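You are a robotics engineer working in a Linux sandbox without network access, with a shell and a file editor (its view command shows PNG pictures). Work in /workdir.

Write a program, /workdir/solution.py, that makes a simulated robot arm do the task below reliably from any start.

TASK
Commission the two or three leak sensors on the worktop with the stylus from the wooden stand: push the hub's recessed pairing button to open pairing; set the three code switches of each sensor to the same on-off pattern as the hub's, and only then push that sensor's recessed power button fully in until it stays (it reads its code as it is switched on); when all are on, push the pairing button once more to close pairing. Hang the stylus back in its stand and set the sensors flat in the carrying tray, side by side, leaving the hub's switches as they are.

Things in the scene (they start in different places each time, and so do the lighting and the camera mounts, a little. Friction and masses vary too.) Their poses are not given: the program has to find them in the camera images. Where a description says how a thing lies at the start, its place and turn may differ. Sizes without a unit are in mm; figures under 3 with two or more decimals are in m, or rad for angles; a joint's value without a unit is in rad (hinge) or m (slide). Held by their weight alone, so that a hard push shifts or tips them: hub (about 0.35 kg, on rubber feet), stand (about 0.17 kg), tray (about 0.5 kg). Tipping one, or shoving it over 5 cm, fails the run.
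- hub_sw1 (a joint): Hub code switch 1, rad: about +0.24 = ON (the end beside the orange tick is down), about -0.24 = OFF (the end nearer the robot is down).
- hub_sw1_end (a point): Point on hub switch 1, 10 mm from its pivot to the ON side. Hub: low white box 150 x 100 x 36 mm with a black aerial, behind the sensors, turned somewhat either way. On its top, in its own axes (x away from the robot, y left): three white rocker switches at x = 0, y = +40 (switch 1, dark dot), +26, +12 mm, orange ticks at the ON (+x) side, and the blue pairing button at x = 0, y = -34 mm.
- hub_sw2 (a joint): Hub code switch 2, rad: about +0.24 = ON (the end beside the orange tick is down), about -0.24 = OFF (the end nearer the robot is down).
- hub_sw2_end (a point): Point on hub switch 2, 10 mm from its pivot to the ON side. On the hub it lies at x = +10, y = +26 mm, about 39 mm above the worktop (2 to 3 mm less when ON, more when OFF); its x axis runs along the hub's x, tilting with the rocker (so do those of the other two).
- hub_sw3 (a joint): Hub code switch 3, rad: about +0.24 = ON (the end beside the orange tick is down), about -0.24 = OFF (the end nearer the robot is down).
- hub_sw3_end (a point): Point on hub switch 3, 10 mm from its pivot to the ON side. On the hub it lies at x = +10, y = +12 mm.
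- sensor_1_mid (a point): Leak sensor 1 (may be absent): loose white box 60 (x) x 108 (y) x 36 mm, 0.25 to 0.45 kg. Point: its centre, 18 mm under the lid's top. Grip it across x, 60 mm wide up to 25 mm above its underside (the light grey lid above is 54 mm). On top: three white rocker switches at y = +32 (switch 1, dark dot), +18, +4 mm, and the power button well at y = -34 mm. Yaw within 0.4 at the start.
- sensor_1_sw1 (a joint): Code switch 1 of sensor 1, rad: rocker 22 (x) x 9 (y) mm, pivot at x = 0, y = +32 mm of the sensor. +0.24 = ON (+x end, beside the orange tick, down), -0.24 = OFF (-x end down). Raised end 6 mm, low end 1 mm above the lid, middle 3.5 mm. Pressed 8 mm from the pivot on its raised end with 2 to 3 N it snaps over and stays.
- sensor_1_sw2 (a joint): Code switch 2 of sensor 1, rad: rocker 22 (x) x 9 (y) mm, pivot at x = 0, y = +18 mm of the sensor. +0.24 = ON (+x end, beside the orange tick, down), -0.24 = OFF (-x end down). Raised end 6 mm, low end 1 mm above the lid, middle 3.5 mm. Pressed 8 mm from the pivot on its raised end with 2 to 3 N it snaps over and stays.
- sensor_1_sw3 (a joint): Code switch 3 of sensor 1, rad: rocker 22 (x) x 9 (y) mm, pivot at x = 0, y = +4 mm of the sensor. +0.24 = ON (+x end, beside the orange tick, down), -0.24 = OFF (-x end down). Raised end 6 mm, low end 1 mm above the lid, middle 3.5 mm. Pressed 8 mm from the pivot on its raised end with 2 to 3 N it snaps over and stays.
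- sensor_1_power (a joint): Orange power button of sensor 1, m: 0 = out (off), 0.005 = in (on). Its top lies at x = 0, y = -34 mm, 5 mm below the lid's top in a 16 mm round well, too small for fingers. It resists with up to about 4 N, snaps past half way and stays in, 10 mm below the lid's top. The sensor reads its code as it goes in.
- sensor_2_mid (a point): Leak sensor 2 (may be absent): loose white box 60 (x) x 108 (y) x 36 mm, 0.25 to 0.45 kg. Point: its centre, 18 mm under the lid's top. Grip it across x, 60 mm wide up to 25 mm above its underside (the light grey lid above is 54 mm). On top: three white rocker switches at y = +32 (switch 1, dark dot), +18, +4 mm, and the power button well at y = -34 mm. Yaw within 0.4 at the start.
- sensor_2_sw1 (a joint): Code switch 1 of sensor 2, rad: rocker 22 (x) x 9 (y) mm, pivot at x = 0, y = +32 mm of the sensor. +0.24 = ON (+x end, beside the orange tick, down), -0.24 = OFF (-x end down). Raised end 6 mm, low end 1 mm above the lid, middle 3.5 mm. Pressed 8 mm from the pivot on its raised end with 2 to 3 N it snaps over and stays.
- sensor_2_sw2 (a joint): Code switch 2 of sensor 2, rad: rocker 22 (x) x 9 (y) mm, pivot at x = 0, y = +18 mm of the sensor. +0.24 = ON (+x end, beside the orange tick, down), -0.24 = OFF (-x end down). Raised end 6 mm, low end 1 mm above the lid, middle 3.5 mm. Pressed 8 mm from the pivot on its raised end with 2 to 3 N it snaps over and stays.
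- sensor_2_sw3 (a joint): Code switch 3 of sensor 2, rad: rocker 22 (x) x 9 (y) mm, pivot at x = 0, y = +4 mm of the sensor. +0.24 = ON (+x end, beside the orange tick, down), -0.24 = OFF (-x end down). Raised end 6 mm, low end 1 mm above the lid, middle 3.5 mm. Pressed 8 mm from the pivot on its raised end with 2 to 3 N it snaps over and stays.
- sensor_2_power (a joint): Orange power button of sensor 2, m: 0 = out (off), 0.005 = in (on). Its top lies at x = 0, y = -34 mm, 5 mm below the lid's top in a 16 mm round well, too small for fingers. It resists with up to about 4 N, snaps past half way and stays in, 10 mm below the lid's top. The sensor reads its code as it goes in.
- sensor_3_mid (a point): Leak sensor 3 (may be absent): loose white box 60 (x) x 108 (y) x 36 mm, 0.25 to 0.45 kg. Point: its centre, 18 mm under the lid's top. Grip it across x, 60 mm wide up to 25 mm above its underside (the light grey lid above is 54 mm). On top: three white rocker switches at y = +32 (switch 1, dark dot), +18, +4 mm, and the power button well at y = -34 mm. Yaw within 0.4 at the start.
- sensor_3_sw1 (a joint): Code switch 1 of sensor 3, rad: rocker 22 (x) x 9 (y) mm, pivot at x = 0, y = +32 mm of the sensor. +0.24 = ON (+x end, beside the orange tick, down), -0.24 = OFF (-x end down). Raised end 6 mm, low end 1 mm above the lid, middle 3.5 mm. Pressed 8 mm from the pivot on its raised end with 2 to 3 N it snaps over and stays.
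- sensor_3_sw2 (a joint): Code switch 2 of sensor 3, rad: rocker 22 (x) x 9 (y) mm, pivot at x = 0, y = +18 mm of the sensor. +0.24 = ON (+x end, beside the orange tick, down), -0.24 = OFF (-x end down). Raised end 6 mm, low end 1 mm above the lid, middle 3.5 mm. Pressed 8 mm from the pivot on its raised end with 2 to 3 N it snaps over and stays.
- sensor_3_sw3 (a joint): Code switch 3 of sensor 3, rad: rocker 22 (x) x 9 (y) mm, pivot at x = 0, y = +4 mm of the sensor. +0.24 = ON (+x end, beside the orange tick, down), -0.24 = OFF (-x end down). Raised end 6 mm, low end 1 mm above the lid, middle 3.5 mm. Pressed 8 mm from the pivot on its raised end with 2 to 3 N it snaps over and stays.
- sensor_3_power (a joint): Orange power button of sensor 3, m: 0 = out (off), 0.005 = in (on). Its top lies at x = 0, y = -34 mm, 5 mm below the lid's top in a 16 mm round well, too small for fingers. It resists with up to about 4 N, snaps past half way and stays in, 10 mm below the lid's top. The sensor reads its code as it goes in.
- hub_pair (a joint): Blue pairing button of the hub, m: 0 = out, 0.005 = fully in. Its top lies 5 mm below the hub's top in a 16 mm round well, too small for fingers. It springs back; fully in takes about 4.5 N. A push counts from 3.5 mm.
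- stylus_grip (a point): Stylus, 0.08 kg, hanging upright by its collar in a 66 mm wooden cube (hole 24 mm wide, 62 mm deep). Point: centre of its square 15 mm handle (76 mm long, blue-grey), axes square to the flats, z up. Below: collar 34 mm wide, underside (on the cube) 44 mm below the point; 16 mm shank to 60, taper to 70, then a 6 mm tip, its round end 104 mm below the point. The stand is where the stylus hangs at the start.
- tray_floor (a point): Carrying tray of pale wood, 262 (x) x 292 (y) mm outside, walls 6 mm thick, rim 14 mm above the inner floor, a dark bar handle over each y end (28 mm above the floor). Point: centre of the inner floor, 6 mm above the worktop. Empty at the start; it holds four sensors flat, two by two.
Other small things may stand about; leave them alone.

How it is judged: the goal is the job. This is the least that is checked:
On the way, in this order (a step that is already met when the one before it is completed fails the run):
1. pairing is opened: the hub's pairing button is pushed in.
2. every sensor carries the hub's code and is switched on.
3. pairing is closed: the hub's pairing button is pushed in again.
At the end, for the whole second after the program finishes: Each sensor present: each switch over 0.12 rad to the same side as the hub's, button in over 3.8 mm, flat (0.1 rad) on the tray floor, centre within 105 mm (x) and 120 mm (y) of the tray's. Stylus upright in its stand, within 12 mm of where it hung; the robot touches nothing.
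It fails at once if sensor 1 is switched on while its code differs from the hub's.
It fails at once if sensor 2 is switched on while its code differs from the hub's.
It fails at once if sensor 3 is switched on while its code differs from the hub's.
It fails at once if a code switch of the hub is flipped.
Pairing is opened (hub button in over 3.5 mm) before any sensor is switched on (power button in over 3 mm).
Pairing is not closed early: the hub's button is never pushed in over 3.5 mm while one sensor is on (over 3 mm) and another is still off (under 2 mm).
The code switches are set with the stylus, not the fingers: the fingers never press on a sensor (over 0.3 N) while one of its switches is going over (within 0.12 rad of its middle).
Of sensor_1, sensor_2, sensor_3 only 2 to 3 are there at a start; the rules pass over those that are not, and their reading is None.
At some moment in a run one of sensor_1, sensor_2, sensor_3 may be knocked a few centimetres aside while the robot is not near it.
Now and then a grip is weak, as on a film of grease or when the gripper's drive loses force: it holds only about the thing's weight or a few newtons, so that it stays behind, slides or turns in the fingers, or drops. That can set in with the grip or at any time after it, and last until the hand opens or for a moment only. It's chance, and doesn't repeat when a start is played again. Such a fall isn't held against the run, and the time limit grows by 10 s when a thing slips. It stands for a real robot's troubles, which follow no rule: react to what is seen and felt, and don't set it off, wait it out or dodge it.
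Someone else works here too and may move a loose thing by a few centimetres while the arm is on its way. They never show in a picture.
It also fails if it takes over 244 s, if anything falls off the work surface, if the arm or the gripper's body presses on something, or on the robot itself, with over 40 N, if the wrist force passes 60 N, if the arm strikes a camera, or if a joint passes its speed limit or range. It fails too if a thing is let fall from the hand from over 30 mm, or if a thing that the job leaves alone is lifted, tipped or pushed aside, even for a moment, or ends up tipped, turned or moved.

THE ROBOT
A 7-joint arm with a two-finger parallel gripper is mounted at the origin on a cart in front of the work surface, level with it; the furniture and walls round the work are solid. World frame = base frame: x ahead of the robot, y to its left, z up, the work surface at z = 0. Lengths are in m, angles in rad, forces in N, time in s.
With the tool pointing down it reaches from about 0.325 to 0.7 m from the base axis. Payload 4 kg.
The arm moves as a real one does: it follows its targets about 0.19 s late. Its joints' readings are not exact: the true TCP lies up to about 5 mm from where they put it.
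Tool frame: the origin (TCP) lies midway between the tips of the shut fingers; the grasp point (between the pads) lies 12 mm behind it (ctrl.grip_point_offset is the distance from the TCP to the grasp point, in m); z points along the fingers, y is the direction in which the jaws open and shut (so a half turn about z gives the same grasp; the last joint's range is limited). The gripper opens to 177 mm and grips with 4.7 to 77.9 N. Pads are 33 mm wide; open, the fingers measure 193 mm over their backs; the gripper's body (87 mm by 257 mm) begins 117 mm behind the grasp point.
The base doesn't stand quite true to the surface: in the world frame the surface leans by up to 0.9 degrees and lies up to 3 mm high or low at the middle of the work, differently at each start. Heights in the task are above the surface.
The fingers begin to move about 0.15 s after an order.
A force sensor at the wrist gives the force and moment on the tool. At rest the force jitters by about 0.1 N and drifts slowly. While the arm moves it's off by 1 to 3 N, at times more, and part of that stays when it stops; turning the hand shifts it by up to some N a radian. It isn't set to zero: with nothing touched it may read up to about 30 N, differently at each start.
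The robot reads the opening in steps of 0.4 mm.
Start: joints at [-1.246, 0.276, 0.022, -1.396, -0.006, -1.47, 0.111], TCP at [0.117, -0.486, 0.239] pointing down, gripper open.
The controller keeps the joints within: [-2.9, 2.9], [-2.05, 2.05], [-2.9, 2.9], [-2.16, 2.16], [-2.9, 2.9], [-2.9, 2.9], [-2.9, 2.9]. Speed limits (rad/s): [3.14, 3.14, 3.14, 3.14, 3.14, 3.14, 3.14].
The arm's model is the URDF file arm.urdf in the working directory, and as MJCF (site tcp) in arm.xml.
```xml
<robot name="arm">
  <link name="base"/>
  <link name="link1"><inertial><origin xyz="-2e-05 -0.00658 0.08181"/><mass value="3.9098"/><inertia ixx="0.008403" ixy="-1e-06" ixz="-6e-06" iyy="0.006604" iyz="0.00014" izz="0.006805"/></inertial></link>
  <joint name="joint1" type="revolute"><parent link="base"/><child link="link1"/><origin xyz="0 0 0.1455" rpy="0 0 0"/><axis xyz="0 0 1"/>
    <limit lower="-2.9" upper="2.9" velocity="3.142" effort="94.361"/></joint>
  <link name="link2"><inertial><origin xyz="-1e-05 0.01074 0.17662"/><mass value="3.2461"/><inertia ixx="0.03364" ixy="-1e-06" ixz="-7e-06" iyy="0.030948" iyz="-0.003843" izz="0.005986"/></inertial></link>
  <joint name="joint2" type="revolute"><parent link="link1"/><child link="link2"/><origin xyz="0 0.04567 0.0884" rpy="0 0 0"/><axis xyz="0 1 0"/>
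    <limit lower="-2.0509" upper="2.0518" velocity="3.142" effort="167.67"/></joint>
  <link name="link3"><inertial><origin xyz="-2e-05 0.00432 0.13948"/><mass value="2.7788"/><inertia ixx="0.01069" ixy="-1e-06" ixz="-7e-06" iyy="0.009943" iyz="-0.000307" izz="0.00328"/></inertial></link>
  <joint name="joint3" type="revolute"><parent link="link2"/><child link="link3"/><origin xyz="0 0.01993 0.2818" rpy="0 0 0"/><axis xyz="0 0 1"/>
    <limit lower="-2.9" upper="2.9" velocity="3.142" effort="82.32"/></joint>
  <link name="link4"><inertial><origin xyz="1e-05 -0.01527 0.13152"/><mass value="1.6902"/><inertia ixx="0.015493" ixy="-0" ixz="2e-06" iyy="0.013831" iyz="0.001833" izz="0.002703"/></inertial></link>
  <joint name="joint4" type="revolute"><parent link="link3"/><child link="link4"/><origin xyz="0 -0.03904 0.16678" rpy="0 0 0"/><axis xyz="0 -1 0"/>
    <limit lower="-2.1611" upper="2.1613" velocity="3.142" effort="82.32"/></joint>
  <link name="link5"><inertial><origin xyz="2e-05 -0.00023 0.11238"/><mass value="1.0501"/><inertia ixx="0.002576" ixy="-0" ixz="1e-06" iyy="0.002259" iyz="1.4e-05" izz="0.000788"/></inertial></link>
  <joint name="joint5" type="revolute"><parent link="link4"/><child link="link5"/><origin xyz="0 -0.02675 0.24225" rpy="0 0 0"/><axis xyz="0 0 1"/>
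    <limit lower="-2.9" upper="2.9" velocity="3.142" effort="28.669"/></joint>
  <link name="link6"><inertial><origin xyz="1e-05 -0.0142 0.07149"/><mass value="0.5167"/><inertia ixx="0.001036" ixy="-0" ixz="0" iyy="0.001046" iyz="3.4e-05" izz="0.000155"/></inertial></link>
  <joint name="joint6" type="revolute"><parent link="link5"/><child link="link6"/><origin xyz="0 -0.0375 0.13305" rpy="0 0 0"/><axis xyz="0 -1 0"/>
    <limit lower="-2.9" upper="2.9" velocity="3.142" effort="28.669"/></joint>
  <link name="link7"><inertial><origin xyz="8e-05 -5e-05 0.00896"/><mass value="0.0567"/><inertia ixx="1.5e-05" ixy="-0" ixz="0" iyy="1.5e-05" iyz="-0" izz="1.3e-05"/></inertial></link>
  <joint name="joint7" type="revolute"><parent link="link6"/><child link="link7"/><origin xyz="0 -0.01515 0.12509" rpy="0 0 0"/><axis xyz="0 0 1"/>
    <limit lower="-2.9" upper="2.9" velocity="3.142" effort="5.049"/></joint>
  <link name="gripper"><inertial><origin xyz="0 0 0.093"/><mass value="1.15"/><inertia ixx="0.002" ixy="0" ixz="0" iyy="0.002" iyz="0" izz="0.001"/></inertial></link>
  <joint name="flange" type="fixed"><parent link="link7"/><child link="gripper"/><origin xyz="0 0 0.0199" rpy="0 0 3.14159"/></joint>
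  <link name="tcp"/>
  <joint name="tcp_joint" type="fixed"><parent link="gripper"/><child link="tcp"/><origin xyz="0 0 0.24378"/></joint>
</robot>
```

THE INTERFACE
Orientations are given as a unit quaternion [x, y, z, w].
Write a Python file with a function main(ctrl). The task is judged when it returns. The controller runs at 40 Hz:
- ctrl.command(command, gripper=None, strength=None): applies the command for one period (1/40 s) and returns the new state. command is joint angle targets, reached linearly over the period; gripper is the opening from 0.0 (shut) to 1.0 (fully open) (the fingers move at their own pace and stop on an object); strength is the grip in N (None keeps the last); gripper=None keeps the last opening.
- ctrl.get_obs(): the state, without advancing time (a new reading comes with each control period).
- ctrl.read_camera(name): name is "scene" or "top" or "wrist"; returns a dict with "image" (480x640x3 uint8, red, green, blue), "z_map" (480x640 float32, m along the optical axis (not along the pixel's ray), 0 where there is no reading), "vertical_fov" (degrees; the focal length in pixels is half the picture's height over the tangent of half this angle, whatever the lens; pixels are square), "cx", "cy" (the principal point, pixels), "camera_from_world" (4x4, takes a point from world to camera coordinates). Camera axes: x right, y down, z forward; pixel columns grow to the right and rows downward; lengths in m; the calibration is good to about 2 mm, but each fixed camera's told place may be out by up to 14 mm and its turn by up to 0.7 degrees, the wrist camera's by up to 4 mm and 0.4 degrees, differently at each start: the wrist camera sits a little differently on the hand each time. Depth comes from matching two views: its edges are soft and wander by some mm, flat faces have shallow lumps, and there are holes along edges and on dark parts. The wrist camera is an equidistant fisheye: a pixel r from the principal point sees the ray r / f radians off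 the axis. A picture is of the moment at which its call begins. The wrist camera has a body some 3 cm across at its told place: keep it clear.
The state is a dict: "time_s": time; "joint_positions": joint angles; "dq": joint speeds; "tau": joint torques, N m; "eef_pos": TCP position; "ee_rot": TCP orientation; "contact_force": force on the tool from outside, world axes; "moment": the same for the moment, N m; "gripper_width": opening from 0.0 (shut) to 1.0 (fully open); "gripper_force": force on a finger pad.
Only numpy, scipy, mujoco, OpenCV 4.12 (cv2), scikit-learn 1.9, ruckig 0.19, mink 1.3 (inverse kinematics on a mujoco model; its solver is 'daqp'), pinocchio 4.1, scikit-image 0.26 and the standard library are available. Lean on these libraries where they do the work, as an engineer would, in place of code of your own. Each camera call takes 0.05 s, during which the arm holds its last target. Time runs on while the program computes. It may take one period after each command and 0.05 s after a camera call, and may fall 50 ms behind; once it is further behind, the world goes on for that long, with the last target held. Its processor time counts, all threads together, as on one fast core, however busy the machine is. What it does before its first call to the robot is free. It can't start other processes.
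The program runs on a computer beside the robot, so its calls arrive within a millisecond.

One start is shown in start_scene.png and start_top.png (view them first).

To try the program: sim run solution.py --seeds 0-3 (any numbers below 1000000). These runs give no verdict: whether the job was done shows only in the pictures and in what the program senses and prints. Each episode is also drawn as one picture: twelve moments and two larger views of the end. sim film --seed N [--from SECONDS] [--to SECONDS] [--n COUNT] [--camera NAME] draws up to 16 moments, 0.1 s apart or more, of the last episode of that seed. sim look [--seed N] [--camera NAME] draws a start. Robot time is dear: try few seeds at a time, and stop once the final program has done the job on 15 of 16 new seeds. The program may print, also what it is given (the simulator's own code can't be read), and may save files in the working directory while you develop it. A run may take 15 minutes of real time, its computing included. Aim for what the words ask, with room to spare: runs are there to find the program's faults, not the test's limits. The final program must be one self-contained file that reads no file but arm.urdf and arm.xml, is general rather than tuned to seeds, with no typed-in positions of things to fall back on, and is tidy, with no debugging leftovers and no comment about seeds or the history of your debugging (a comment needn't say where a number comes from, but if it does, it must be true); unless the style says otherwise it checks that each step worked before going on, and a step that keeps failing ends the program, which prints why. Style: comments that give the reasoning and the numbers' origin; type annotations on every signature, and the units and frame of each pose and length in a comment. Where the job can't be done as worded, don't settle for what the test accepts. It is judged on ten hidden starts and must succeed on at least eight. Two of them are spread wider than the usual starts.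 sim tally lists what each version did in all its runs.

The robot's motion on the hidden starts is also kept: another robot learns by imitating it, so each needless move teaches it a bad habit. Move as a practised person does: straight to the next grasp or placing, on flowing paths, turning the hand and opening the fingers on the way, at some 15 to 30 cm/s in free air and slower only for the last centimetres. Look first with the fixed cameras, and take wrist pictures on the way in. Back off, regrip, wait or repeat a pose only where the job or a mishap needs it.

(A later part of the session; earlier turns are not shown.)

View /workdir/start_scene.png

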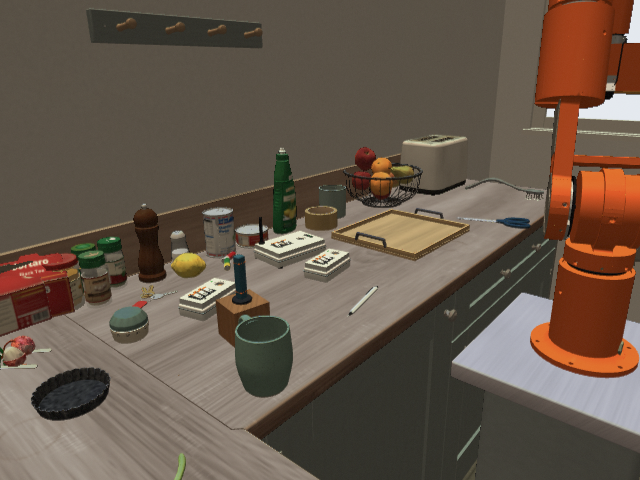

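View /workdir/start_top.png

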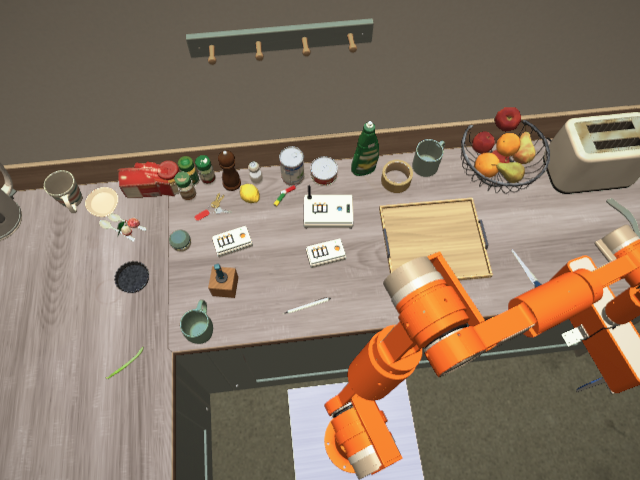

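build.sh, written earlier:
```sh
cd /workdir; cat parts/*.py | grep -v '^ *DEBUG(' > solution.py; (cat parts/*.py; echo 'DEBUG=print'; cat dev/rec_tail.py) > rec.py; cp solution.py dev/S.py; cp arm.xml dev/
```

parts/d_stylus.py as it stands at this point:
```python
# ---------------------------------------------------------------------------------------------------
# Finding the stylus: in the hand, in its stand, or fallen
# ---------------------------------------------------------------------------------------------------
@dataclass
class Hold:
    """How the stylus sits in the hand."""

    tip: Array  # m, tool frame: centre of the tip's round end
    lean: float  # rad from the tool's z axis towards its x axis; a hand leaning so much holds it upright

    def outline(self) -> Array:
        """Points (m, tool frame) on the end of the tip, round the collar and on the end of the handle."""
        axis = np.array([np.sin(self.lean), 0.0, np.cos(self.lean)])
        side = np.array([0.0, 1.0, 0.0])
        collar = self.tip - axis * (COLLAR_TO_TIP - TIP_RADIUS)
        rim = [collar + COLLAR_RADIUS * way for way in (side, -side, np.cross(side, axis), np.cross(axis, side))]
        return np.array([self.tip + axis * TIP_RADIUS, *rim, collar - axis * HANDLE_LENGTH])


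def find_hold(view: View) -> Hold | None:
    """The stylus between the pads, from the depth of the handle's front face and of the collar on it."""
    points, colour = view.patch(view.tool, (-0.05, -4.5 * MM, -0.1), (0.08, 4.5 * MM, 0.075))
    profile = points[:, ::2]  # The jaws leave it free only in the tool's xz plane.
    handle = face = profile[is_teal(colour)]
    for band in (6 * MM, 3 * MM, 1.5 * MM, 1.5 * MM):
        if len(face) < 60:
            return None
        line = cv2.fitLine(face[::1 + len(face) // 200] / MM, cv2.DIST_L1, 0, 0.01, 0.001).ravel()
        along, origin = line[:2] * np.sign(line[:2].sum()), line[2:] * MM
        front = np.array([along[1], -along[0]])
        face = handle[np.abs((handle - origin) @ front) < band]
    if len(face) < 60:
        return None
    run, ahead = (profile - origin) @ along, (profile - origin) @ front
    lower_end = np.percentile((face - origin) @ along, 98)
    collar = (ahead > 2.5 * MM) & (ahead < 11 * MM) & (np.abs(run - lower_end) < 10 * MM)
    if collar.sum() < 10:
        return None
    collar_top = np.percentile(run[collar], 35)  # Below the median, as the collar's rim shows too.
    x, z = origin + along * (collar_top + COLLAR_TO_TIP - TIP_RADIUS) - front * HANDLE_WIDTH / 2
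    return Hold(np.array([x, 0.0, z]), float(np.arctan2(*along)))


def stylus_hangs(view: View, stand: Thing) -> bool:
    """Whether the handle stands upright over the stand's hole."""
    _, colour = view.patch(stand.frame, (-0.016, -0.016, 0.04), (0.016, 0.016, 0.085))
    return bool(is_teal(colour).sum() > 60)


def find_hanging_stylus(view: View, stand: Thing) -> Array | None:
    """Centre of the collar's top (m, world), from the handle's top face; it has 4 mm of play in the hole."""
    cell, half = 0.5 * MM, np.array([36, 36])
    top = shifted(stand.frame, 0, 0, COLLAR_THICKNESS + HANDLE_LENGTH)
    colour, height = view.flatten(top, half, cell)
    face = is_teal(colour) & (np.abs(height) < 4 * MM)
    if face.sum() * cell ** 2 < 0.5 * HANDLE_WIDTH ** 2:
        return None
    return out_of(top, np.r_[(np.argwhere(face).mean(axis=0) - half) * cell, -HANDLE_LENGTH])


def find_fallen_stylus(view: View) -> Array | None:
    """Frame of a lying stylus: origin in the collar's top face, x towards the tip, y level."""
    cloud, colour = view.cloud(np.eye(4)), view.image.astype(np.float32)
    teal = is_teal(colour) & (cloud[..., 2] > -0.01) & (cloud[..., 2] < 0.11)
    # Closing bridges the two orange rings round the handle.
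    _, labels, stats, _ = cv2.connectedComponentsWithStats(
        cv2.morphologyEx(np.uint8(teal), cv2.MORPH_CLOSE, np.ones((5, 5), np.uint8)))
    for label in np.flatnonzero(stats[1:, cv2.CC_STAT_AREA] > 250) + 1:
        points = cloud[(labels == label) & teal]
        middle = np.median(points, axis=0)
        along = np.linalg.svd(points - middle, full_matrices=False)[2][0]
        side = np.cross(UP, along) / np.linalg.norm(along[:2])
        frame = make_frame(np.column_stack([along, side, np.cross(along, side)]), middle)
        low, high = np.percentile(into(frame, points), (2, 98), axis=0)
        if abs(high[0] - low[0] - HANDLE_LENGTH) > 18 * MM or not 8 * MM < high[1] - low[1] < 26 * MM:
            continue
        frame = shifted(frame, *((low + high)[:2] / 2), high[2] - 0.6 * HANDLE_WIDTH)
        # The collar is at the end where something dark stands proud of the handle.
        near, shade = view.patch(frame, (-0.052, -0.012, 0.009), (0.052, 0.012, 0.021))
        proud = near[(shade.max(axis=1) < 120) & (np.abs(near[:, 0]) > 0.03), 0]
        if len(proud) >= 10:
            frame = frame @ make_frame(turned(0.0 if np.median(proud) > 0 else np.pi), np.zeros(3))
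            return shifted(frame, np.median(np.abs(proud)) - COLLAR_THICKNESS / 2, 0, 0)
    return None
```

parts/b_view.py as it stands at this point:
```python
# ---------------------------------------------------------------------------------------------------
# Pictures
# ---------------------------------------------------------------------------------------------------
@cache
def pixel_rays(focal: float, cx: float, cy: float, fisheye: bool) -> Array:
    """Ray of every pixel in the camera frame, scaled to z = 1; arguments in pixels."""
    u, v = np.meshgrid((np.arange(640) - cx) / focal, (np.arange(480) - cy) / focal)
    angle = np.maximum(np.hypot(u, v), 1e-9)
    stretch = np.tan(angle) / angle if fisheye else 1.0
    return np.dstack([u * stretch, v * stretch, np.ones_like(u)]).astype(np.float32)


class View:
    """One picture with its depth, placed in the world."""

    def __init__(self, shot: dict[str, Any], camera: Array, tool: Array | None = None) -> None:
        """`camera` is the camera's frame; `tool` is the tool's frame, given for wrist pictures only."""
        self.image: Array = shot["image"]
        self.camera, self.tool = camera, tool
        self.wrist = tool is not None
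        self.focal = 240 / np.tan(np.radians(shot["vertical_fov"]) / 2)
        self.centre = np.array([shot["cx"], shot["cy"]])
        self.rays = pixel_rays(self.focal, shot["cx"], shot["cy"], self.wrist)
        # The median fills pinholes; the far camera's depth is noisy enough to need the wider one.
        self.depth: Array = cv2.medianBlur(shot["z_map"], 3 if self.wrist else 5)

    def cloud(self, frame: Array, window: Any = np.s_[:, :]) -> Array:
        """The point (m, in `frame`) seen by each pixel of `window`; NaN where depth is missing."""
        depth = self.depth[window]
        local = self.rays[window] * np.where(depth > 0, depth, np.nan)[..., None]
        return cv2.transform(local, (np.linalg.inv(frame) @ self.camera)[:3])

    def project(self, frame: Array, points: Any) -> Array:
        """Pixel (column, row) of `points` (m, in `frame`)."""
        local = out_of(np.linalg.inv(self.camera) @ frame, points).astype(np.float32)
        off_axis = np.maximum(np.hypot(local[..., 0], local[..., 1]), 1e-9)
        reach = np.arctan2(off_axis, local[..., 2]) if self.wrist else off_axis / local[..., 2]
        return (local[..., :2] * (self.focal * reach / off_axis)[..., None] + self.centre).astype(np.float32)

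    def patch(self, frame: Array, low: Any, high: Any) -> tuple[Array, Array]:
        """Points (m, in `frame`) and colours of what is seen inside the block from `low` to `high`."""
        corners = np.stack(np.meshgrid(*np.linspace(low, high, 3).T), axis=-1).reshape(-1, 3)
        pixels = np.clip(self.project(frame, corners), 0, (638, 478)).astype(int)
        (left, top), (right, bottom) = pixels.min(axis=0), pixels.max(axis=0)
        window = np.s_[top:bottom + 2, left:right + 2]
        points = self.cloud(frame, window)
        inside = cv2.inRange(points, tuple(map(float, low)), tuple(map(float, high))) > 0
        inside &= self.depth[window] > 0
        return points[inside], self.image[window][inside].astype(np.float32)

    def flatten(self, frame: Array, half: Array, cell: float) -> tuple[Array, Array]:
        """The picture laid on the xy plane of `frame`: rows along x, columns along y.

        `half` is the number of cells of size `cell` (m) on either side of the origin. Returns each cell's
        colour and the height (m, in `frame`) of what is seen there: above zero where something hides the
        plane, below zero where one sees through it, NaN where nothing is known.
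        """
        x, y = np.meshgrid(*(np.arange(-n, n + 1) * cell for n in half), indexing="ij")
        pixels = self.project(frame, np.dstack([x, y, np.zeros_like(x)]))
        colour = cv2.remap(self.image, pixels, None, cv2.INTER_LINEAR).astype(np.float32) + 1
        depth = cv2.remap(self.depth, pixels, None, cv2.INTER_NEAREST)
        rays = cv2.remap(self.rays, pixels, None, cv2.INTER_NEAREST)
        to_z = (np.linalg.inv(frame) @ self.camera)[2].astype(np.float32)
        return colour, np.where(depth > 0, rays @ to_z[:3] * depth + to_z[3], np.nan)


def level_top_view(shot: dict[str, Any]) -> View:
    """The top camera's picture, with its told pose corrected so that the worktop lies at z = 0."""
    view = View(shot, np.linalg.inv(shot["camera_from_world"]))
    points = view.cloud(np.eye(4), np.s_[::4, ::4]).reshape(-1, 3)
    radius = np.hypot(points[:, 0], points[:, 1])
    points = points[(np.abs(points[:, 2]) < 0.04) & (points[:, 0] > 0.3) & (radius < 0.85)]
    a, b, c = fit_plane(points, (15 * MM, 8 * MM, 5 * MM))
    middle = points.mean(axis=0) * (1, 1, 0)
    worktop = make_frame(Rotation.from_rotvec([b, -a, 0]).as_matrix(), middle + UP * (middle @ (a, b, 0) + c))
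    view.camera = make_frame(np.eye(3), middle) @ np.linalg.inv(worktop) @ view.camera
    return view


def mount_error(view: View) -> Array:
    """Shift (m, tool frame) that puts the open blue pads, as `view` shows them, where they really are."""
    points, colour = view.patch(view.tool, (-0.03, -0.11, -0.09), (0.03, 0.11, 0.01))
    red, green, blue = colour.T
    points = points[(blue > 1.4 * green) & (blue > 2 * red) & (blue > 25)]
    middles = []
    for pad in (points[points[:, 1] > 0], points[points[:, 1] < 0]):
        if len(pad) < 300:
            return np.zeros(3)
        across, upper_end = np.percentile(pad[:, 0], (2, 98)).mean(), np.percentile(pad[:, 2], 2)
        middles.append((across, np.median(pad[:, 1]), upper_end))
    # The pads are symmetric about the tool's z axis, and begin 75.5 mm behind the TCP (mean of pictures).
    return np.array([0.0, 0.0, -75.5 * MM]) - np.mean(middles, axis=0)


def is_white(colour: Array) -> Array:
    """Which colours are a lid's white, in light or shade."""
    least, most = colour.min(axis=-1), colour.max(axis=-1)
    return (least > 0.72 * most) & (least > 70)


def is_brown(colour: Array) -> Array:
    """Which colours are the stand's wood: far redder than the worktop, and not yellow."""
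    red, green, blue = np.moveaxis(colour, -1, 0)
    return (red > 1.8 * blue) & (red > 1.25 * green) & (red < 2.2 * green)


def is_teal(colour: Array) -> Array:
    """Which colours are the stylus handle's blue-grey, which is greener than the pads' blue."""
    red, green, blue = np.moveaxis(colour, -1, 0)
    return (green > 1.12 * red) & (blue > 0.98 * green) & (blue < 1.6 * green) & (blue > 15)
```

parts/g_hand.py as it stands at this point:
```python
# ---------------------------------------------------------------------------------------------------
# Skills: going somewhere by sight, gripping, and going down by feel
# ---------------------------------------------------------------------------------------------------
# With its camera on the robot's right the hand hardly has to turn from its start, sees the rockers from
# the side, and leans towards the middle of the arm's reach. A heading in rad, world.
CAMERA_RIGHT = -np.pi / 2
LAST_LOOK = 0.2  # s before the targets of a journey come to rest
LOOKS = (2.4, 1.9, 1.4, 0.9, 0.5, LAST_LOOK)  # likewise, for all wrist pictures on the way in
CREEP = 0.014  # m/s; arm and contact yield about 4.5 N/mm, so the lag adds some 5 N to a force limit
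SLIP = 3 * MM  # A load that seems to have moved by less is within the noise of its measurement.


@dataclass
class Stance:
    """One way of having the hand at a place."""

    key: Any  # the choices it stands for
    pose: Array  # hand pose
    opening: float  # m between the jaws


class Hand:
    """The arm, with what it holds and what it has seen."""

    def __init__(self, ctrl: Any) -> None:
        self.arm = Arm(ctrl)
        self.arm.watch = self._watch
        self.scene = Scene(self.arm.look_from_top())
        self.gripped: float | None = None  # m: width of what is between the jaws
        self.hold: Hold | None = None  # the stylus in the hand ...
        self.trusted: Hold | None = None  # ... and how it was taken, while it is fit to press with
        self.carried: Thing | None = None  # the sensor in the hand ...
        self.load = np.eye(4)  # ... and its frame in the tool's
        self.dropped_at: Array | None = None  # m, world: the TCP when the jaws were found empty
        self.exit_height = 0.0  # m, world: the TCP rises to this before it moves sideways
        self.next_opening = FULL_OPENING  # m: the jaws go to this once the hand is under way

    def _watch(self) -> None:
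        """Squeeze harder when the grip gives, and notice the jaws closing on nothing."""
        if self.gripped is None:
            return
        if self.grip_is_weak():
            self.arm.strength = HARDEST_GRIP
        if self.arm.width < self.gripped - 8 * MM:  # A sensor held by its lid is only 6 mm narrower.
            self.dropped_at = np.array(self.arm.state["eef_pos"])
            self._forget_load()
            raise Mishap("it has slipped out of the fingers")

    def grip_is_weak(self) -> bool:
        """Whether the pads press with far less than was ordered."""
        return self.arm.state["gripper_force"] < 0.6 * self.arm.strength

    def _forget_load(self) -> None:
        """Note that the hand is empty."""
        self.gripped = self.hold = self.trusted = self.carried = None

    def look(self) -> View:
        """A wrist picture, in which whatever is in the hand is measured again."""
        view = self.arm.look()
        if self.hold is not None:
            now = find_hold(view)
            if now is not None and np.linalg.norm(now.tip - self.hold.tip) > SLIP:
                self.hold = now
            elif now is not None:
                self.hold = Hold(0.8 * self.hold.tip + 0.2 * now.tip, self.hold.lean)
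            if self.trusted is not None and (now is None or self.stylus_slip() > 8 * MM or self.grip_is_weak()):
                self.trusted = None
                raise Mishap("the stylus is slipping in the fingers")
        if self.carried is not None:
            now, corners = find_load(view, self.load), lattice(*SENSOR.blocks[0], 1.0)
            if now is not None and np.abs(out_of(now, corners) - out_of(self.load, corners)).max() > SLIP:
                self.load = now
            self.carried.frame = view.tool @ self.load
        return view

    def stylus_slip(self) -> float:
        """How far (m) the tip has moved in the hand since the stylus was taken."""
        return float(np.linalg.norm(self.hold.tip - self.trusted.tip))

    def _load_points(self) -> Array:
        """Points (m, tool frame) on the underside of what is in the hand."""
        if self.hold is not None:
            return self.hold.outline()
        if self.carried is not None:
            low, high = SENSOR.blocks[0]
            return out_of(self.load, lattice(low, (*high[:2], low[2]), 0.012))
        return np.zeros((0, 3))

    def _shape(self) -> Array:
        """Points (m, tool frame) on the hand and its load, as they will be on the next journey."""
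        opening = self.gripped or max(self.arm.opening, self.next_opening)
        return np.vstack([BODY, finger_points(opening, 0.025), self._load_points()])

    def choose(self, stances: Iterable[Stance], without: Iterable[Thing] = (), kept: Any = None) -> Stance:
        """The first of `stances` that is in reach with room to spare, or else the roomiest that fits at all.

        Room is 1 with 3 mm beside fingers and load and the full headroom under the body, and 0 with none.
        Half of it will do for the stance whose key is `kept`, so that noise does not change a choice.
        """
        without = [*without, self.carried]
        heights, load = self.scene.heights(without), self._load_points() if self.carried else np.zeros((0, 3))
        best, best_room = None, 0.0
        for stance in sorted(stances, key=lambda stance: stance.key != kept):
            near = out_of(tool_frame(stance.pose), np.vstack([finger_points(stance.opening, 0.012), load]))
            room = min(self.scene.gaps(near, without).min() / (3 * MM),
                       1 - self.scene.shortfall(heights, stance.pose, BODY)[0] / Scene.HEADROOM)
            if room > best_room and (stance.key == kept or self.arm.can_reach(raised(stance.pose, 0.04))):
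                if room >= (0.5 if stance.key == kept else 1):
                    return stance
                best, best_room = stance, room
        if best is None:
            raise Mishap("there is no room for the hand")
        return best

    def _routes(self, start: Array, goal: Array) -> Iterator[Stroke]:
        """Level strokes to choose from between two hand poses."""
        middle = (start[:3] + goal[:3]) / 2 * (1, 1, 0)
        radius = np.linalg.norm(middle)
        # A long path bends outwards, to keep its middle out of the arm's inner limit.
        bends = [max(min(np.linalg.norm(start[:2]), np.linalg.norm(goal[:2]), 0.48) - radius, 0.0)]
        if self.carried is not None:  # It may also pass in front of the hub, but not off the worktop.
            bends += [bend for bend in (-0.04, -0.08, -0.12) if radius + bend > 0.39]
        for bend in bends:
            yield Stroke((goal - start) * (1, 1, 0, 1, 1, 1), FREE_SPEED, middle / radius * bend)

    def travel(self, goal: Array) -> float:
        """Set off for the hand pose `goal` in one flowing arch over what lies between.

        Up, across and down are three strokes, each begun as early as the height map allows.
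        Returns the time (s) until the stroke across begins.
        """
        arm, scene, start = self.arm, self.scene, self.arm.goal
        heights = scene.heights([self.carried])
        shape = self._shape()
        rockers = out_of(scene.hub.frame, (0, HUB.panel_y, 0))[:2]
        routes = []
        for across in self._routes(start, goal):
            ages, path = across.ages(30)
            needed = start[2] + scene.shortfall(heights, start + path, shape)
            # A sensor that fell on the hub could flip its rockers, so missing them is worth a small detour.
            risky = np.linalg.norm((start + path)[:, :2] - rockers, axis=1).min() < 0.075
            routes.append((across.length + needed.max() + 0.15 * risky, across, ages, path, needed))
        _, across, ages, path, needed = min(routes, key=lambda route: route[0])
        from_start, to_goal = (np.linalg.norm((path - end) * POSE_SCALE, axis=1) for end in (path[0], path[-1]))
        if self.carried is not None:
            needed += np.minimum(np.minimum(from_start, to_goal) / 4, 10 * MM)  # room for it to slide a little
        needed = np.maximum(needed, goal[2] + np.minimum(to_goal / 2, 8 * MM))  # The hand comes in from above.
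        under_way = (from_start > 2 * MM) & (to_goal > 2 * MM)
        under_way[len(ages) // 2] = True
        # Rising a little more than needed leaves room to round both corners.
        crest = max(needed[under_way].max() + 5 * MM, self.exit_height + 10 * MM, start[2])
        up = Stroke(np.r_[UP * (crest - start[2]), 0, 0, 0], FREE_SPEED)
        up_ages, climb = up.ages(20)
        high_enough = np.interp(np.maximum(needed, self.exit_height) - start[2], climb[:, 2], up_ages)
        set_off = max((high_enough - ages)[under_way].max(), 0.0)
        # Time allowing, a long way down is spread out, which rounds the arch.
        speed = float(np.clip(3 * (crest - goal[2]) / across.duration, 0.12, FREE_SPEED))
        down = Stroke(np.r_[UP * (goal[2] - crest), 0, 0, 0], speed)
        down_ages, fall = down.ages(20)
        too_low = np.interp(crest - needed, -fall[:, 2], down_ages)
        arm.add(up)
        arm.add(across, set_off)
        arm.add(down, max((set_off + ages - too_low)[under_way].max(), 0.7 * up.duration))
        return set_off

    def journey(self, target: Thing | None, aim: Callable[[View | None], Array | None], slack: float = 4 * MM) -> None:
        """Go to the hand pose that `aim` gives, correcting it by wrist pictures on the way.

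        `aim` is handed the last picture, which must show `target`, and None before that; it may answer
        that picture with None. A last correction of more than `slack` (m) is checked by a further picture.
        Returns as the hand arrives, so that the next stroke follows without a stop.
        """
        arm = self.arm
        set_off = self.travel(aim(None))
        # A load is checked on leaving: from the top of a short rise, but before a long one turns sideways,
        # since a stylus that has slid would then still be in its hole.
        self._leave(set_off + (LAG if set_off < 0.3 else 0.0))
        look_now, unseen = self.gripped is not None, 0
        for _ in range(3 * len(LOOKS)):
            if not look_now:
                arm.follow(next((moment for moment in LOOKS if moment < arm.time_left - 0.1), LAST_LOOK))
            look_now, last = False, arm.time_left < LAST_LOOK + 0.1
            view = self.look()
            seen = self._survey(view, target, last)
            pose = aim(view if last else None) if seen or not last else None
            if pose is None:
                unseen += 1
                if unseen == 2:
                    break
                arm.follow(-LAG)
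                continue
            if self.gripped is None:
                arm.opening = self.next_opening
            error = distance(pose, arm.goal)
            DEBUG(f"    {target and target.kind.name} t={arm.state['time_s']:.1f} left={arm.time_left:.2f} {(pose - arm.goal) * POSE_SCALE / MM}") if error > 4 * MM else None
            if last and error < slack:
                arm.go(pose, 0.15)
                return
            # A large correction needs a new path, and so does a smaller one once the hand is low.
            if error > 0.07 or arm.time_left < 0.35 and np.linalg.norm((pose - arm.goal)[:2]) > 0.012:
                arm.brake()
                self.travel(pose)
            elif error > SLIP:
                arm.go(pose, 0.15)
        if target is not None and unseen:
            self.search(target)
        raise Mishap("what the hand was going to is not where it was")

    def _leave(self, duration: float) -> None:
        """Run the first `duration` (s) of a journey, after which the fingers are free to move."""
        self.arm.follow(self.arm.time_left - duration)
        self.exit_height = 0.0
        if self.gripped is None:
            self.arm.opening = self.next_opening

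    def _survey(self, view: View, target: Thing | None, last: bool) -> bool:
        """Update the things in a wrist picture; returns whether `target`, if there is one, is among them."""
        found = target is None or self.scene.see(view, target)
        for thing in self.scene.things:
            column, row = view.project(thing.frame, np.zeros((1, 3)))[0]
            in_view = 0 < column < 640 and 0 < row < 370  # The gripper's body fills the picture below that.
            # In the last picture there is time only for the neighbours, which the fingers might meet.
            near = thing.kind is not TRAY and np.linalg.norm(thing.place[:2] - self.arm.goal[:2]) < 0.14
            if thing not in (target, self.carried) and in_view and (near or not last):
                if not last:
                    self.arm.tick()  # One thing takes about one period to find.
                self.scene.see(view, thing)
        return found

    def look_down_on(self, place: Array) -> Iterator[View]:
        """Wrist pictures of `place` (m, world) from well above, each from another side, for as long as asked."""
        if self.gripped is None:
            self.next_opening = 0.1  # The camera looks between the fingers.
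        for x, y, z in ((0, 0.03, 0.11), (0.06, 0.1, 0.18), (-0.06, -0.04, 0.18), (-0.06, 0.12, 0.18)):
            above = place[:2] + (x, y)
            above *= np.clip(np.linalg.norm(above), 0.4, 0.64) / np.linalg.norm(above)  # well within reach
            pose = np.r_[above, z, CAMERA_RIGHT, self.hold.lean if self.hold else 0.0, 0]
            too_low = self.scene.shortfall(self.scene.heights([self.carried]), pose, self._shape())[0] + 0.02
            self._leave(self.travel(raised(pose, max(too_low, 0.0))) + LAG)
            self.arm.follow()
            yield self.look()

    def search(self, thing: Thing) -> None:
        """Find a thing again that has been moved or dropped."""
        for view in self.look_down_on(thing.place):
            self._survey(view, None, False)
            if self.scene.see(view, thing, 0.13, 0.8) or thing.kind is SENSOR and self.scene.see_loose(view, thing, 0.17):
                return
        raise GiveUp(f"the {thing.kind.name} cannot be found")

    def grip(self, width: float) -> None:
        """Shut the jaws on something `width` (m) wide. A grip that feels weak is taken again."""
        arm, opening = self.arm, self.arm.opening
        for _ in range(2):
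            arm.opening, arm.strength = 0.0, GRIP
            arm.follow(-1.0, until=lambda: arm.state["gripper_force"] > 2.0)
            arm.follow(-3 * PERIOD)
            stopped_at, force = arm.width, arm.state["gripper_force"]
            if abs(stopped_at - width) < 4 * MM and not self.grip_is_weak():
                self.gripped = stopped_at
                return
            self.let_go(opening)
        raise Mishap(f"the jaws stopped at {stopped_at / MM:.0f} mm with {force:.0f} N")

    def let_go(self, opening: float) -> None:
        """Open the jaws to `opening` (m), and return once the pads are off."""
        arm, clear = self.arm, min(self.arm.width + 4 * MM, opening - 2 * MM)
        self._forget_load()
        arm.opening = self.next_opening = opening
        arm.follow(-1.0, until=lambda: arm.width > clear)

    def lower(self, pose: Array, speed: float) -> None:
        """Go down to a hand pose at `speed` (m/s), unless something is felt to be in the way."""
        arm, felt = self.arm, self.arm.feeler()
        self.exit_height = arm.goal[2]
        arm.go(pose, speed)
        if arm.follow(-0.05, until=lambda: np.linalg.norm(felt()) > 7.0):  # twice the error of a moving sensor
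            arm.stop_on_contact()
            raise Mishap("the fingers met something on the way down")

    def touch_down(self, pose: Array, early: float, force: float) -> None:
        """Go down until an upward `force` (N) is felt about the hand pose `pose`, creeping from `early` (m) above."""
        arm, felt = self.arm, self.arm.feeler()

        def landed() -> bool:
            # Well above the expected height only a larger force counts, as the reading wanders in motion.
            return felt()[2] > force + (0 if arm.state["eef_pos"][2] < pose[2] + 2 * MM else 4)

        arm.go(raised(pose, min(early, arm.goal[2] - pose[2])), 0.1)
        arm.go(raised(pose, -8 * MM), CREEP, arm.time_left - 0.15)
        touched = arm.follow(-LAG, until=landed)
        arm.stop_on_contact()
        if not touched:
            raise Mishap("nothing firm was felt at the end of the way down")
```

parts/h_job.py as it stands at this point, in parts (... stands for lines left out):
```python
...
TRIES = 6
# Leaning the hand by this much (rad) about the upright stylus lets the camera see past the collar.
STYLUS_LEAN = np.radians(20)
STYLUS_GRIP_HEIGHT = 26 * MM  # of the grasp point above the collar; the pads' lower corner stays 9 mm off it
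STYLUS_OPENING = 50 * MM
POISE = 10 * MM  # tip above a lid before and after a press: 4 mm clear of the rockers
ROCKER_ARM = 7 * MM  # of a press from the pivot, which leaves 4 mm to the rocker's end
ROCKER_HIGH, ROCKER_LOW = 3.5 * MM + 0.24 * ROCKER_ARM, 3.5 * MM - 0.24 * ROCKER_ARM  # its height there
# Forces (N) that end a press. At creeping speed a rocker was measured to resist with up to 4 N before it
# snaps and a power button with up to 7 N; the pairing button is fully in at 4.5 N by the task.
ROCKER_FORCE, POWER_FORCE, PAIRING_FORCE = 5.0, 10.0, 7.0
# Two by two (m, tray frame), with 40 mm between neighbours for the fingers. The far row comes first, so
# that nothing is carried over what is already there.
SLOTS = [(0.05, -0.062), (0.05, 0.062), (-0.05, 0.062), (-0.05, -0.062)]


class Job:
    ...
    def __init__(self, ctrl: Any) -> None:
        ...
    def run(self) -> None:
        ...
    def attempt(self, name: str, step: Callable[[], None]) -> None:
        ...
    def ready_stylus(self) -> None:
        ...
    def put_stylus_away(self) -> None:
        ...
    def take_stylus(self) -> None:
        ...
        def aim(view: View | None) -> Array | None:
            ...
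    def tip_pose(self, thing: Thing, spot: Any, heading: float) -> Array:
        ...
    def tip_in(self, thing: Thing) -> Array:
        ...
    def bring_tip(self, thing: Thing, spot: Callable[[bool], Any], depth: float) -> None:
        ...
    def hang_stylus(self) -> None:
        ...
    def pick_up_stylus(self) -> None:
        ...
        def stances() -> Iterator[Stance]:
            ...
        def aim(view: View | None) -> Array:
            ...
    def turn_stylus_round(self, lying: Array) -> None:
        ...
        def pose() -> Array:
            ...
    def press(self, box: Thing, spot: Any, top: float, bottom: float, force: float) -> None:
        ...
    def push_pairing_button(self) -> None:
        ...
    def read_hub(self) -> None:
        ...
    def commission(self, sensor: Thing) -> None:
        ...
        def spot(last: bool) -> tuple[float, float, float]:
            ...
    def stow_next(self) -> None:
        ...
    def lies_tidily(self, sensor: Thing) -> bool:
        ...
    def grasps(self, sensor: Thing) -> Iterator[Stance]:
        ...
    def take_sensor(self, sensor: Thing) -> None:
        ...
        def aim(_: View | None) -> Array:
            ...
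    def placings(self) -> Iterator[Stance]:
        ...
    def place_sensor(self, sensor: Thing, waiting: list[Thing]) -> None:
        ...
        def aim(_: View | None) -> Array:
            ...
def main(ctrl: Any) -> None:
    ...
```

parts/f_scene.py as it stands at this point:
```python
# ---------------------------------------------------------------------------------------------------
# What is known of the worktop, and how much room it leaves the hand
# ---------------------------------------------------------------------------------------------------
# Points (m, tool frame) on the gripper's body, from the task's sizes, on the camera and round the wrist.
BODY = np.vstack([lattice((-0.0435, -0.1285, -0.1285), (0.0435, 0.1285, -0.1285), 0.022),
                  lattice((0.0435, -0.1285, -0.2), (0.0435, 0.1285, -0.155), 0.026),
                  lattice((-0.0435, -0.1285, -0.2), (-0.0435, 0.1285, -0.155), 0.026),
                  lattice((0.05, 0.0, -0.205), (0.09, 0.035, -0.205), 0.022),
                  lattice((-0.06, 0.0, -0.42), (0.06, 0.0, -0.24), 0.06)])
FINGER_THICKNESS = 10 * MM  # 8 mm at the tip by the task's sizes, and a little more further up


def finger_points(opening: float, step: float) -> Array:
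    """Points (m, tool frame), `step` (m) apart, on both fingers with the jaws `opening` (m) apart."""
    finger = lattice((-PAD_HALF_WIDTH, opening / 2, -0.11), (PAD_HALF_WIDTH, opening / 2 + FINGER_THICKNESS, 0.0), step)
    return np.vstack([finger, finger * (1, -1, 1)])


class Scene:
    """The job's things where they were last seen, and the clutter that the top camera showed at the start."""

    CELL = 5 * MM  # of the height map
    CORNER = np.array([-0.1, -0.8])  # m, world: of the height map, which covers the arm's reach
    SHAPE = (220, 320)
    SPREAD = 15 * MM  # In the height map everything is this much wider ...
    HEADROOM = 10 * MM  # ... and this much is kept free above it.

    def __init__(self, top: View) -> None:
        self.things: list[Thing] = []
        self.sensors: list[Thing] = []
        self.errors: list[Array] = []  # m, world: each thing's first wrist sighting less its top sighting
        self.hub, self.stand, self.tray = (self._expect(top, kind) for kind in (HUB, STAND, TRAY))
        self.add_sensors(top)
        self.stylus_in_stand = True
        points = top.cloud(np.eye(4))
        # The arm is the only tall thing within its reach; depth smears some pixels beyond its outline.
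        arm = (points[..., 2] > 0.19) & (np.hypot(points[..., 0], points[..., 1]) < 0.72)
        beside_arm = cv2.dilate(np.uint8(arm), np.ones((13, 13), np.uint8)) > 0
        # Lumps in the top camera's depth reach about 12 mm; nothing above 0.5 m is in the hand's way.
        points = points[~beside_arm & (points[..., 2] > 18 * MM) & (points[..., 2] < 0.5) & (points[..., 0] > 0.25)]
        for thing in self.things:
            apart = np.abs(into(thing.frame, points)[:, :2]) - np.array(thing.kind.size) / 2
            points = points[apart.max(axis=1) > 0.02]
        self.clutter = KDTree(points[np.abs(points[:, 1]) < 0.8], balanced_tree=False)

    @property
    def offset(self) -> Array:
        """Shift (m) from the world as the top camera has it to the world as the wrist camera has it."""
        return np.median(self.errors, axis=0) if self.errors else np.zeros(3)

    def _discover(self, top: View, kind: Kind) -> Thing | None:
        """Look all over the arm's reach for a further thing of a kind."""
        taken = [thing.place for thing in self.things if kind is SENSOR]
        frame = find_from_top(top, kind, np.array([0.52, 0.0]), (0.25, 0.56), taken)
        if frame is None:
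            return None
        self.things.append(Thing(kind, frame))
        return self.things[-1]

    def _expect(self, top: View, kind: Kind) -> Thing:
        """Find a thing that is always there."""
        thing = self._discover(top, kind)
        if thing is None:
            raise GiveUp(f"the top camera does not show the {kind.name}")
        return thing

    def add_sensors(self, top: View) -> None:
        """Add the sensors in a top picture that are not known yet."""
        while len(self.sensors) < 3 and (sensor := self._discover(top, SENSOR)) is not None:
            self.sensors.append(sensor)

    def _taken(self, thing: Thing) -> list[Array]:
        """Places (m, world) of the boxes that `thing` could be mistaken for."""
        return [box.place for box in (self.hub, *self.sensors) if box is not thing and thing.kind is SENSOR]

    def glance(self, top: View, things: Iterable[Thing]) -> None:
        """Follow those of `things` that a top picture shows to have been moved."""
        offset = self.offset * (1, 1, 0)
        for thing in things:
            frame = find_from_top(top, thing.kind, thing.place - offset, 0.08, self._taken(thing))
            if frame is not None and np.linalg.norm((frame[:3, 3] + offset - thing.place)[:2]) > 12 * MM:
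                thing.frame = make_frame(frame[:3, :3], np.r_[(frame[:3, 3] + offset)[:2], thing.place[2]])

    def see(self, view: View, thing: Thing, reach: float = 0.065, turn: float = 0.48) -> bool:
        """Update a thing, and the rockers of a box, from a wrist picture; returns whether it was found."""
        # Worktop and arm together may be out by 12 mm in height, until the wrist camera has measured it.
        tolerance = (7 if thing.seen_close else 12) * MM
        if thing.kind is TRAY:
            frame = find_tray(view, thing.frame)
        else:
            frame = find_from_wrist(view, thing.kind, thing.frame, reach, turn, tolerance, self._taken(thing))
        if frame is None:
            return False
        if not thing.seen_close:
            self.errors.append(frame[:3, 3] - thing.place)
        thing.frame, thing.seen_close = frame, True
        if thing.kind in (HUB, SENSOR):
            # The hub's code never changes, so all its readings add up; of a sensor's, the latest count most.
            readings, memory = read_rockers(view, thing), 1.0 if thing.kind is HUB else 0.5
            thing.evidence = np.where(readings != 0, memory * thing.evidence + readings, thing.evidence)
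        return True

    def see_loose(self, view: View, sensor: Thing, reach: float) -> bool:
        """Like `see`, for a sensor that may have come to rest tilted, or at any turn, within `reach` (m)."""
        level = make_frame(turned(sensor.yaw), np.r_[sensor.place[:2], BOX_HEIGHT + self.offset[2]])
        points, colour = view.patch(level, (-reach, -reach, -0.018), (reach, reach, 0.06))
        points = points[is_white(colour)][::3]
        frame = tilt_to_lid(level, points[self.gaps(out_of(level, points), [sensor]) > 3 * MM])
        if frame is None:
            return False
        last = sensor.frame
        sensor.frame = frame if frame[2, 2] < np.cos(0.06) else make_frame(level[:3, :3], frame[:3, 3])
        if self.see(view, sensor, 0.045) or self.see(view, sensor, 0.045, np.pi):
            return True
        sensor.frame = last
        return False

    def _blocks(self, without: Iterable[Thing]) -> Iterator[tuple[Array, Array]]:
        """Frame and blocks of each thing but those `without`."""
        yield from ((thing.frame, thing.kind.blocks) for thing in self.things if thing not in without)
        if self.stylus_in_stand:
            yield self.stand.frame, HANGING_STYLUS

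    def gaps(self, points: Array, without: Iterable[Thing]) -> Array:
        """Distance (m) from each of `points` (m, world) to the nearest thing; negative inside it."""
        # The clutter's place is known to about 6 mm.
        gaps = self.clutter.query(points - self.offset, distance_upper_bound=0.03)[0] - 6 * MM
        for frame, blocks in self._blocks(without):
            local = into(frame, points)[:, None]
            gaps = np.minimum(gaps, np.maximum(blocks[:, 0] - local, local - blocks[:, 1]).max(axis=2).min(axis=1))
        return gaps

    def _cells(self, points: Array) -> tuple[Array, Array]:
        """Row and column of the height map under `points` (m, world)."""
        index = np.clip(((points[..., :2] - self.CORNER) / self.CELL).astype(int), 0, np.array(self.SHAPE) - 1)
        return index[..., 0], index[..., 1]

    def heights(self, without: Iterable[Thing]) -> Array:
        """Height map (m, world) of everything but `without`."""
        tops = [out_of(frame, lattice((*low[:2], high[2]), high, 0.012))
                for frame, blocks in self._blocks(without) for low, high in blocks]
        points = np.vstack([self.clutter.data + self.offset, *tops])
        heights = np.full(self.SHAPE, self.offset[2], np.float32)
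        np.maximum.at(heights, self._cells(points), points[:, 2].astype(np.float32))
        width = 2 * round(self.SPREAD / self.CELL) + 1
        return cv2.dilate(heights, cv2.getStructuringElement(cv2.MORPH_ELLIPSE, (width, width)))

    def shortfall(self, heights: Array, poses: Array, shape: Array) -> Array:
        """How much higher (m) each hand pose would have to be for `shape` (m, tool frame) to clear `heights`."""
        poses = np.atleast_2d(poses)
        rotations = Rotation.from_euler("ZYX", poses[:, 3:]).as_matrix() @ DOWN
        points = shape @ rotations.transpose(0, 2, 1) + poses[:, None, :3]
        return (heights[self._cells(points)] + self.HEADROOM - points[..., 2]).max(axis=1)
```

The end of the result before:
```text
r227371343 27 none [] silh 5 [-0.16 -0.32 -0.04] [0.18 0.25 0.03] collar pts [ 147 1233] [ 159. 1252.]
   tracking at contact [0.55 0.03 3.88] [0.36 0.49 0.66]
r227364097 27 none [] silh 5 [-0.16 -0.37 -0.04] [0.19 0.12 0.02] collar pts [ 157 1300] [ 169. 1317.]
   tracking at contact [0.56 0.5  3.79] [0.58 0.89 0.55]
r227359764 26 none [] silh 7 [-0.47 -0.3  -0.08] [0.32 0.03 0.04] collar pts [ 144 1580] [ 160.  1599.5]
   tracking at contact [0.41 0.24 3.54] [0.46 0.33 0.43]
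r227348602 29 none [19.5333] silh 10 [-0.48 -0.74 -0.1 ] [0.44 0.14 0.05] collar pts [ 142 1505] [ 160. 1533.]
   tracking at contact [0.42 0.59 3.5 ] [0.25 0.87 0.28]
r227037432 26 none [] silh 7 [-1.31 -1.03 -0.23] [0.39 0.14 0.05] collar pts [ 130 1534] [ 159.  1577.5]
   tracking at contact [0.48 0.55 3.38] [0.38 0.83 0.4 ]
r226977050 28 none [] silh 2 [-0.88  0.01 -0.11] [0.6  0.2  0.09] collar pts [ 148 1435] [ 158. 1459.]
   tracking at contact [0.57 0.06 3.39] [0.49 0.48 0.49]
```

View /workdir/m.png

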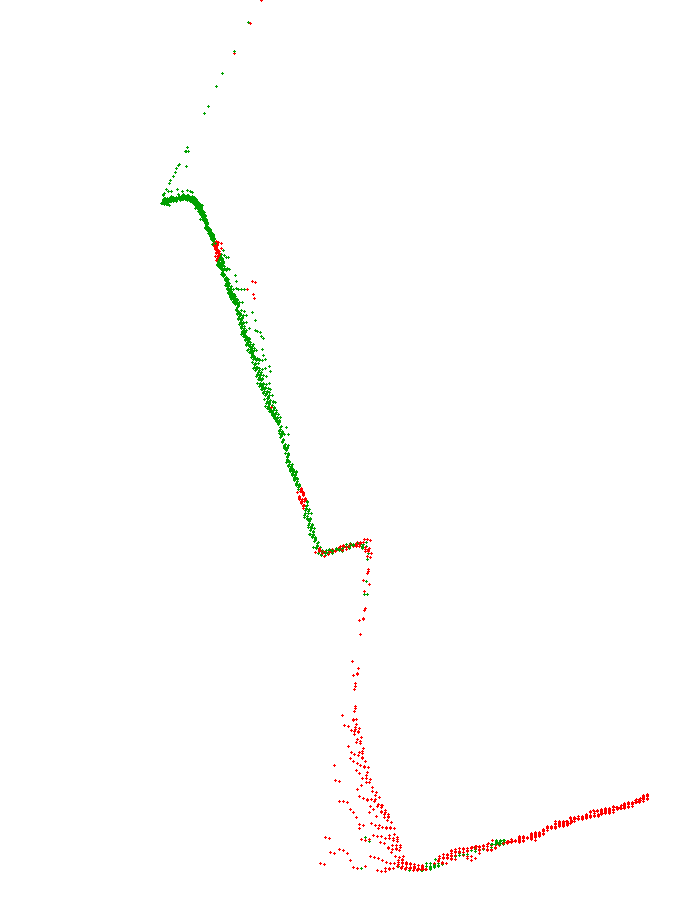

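```bash
cd /workdir; cat > dev/ed.py <<'E'
def rep(f,*pairs):
    s=open(f).read()
    for a,b in pairs:
        assert a in s,(f,a)
        s=s.replace(a,b)
    open(f,'w').write(s)
E
python - <<'E'
import sys;sys.path.insert(0,'dev')
from ed import rep
rep('parts/d_stylus.py',
('''        face = handle[np.abs((handle - origin) @ front) < band]
''','''        face = handle[np.abs((handle - origin) @ front) < band]
        if len(face):  # A box's bluish panel may lie in line with the handle, but further off than it is long.
            face = face[face @ along < np.percentile(face @ along, 5) + HANDLE_LENGTH + 10 * MM]
'''))
rep('parts/b_view.py',
('''    # The pads are symmetric about the tool's z axis, and begin 75.5 mm behind the TCP (mean of pictures).
    return np.array([0.0, 0.0, -75.5 * MM])''','''    # On average over many mounts this measure reads (0, 0.5, -75.5) mm: the pads begin that far behind the TCP.
    return np.array([0.0, 0.5 * MM, -75.5 * MM])'''))
rep('parts/g_hand.py',
('''            now = find_hold(view)
            if now is not None and np''','''            if (now := find_hold(view)) is None:  # One poor picture is no reason for alarm.
                view = self.arm.look()
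                now = find_hold(view)
            if now is not None and np'''))
rep('parts/h_job.py',("= 5.0, 10.0, 7.0","= 6.0, 10.0, 7.0"),("with up to 4 N before","with up to 5 N before"))
rep('parts/f_scene.py',("                thing.frame = make_frame(frame[:3, :3], np.r_","                DEBUG('glance', thing.kind.name, (frame[:3, 3] + offset - thing.place) / MM)\n                thing.frame = make_frame(frame[:3, :3], np.r_"))
E
cat > dev/inj_tail.py <<'E'
# ---- development fault injection: FAULTS = [(grip number, seconds after that grip, mm to open, seconds)] ----
_cmd=_Rec.command
def _command(s,q,g=None,st=None):
    if not hasattr(s,'n'): s.n=0;s.t0=0;s.was=False;s.until=-1;s.todo=list(FAULTS)
    t=s.o['time_s'];held=s.o['gripper_force']>20
    if held and not s.was and t>s.until+.6: s.n+=1;s.t0=t
    s.was=held
    for f in s.todo[:1]:
        if s.n==f[0] and t>s.t0+f[1] and held:
            s.todo.pop(0);s.until=t+f[3];s.g=s.o['gripper_width']+f[2]/177;print(f'>>> inject at {t:.2f}',s.o['eef_pos'])
    if t<s.until: g=s.g
    return _cmd(s,q,g,st)
_Rec.command=_command
E
cat > inj.sh <<'E'
cd /workdir; sh build.sh; (cat rec.py; echo "FAULTS=$2"; cat dev/inj_tail.py) > inj_$1.py; sim run inj_$1.py --seeds $1 | grep -v ' press '; rm inj_$1.py
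E
sh inj.sh 5 "[(1,1.4,4,.4)]"; sh inj.sh 7 "[(1,4.6,4,.4)]"
```

```text
seed 5: ran (81.32 s, 0.49 s of it while the program computed)
  peaks (forces smoothed over 0.04 s; joint_speed as a share of its limit): {'wrist_N': 19.92, 'joint_speed': 0.48}; upsets: ['sensor_3 knocked at 50.3 s']
  printed:
        stand t=4.5 left=0.34 [-1.63  8.05  2.53  2.89  0.    0.  ]
    >>> inject at 7.45 [0.52 0.22 0.17]
    8.0 s, opening pairing: the stylus is slipping in the fingers
    8.2 s, opening pairing: it has slipped out of the fingers
        None t=21.5 left=0.12 [-1.38  1.37  0.53 -0.01  6.94 -0.  ]
        sensor t=40.5 left=0.16 [-7.07 -1.78 -0.13  0.    0.    0.  ]
        sensor t=46.1 left=0.33 [-4.22 -0.43  0.01  0.    0.    0.  ]
        tray t=63.6 left=0.81 [ 1.18 -3.92 -0.86  0.94  0.    0.  ]
      t=65.2 placed 0.5
        tray t=70.3 left=1.27 [  0.27  -1.5    3.19  -0.13 -12.22  -0.71]
      t=72.1 placed 2.8
      t=78.7 placed 1.1
    Done: 3 sensors carry the code [0 1 0] and lie in the tray.
    saved /workdir/data/r227674413 120 end 79.9
seed 5 drawn, picture: /workdir/pics/film_31_5.png
1 run
seed 7: ran (64.57 s, 0.54 s of it while the program computed)
  peaks (forces smoothed over 0.04 s; joint_speed as a share of its limit): {'wrist_N': 15.88, 'joint_speed': 0.3}; upsets: ['sensor_1 knocked at 27.5 s']
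  printed:
        stand t=4.2 left=0.75 [-2.58  2.56  6.22  5.67  0.   -0.  ]
    >>> inject at 10.86 [ 0.58 -0.03  0.14]
    11.3 s, commissioning a sensor: the stylus is slipping in the fingers
    11.6 s, commissioning a sensor: it has slipped out of the fingers
        None t=13.8 left=0.11 [-3.22  0.94  1.06  1.2  15.98  0.  ]
    16.4 s, commissioning a sensor: the jaws stopped at 10 mm with 42 N
        None t=19.5 left=0.11 [-2.67  0.93 -0.4   3.92 10.9   0.  ]
        None t=19.8 left=0.10 [-0.35  0.06  0.23 -0.75  4.06 -0.  ]
        None t=20.0 left=0.12 [ 0.23 -0.35  0.94 -0.06  5.16  0.  ]
        None t=20.1 left=0.11 [0.   0.25 0.19 1.27 4.46 0.  ]
        None t=20.3 left=0.10 [ 0.54 -0.81 -0.13  0.69 -5.31 -0.  ]
        sensor t=30.7 left=0.82 [-37.14 -18.3   -1.31   0.     0.     0.  ]
        hub t=42.7 left=1.02 [ 0.38 -0.03  4.05  0.    0.    0.  ]
        tray t=52.8 left=1.28 [  0.16  -0.41  -0.97  -0.83 -12.11  -3.5 ]
        tray t=53.3 left=0.78 [ 0.34  3.76  1.63  0.81  0.   -0.  ]
      t=54.6 placed 4.4
        tray t=60.6 left=0.77 [2.21 3.76 0.6  0.44 0.   0.  ]
        tray t=61.2 left=0.12 [-2.94 -2.93 -0.22  1.01  0.    0.  ]
      t=61.9 placed 1.6
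    Done: 2 sensors carry the code [0 1 0] and lie in the tray.
    saved /workdir/data/r227855965 109 end 63.1333
seed 7 drawn, picture: /workdir/pics/film_32_7.png
1 run
```

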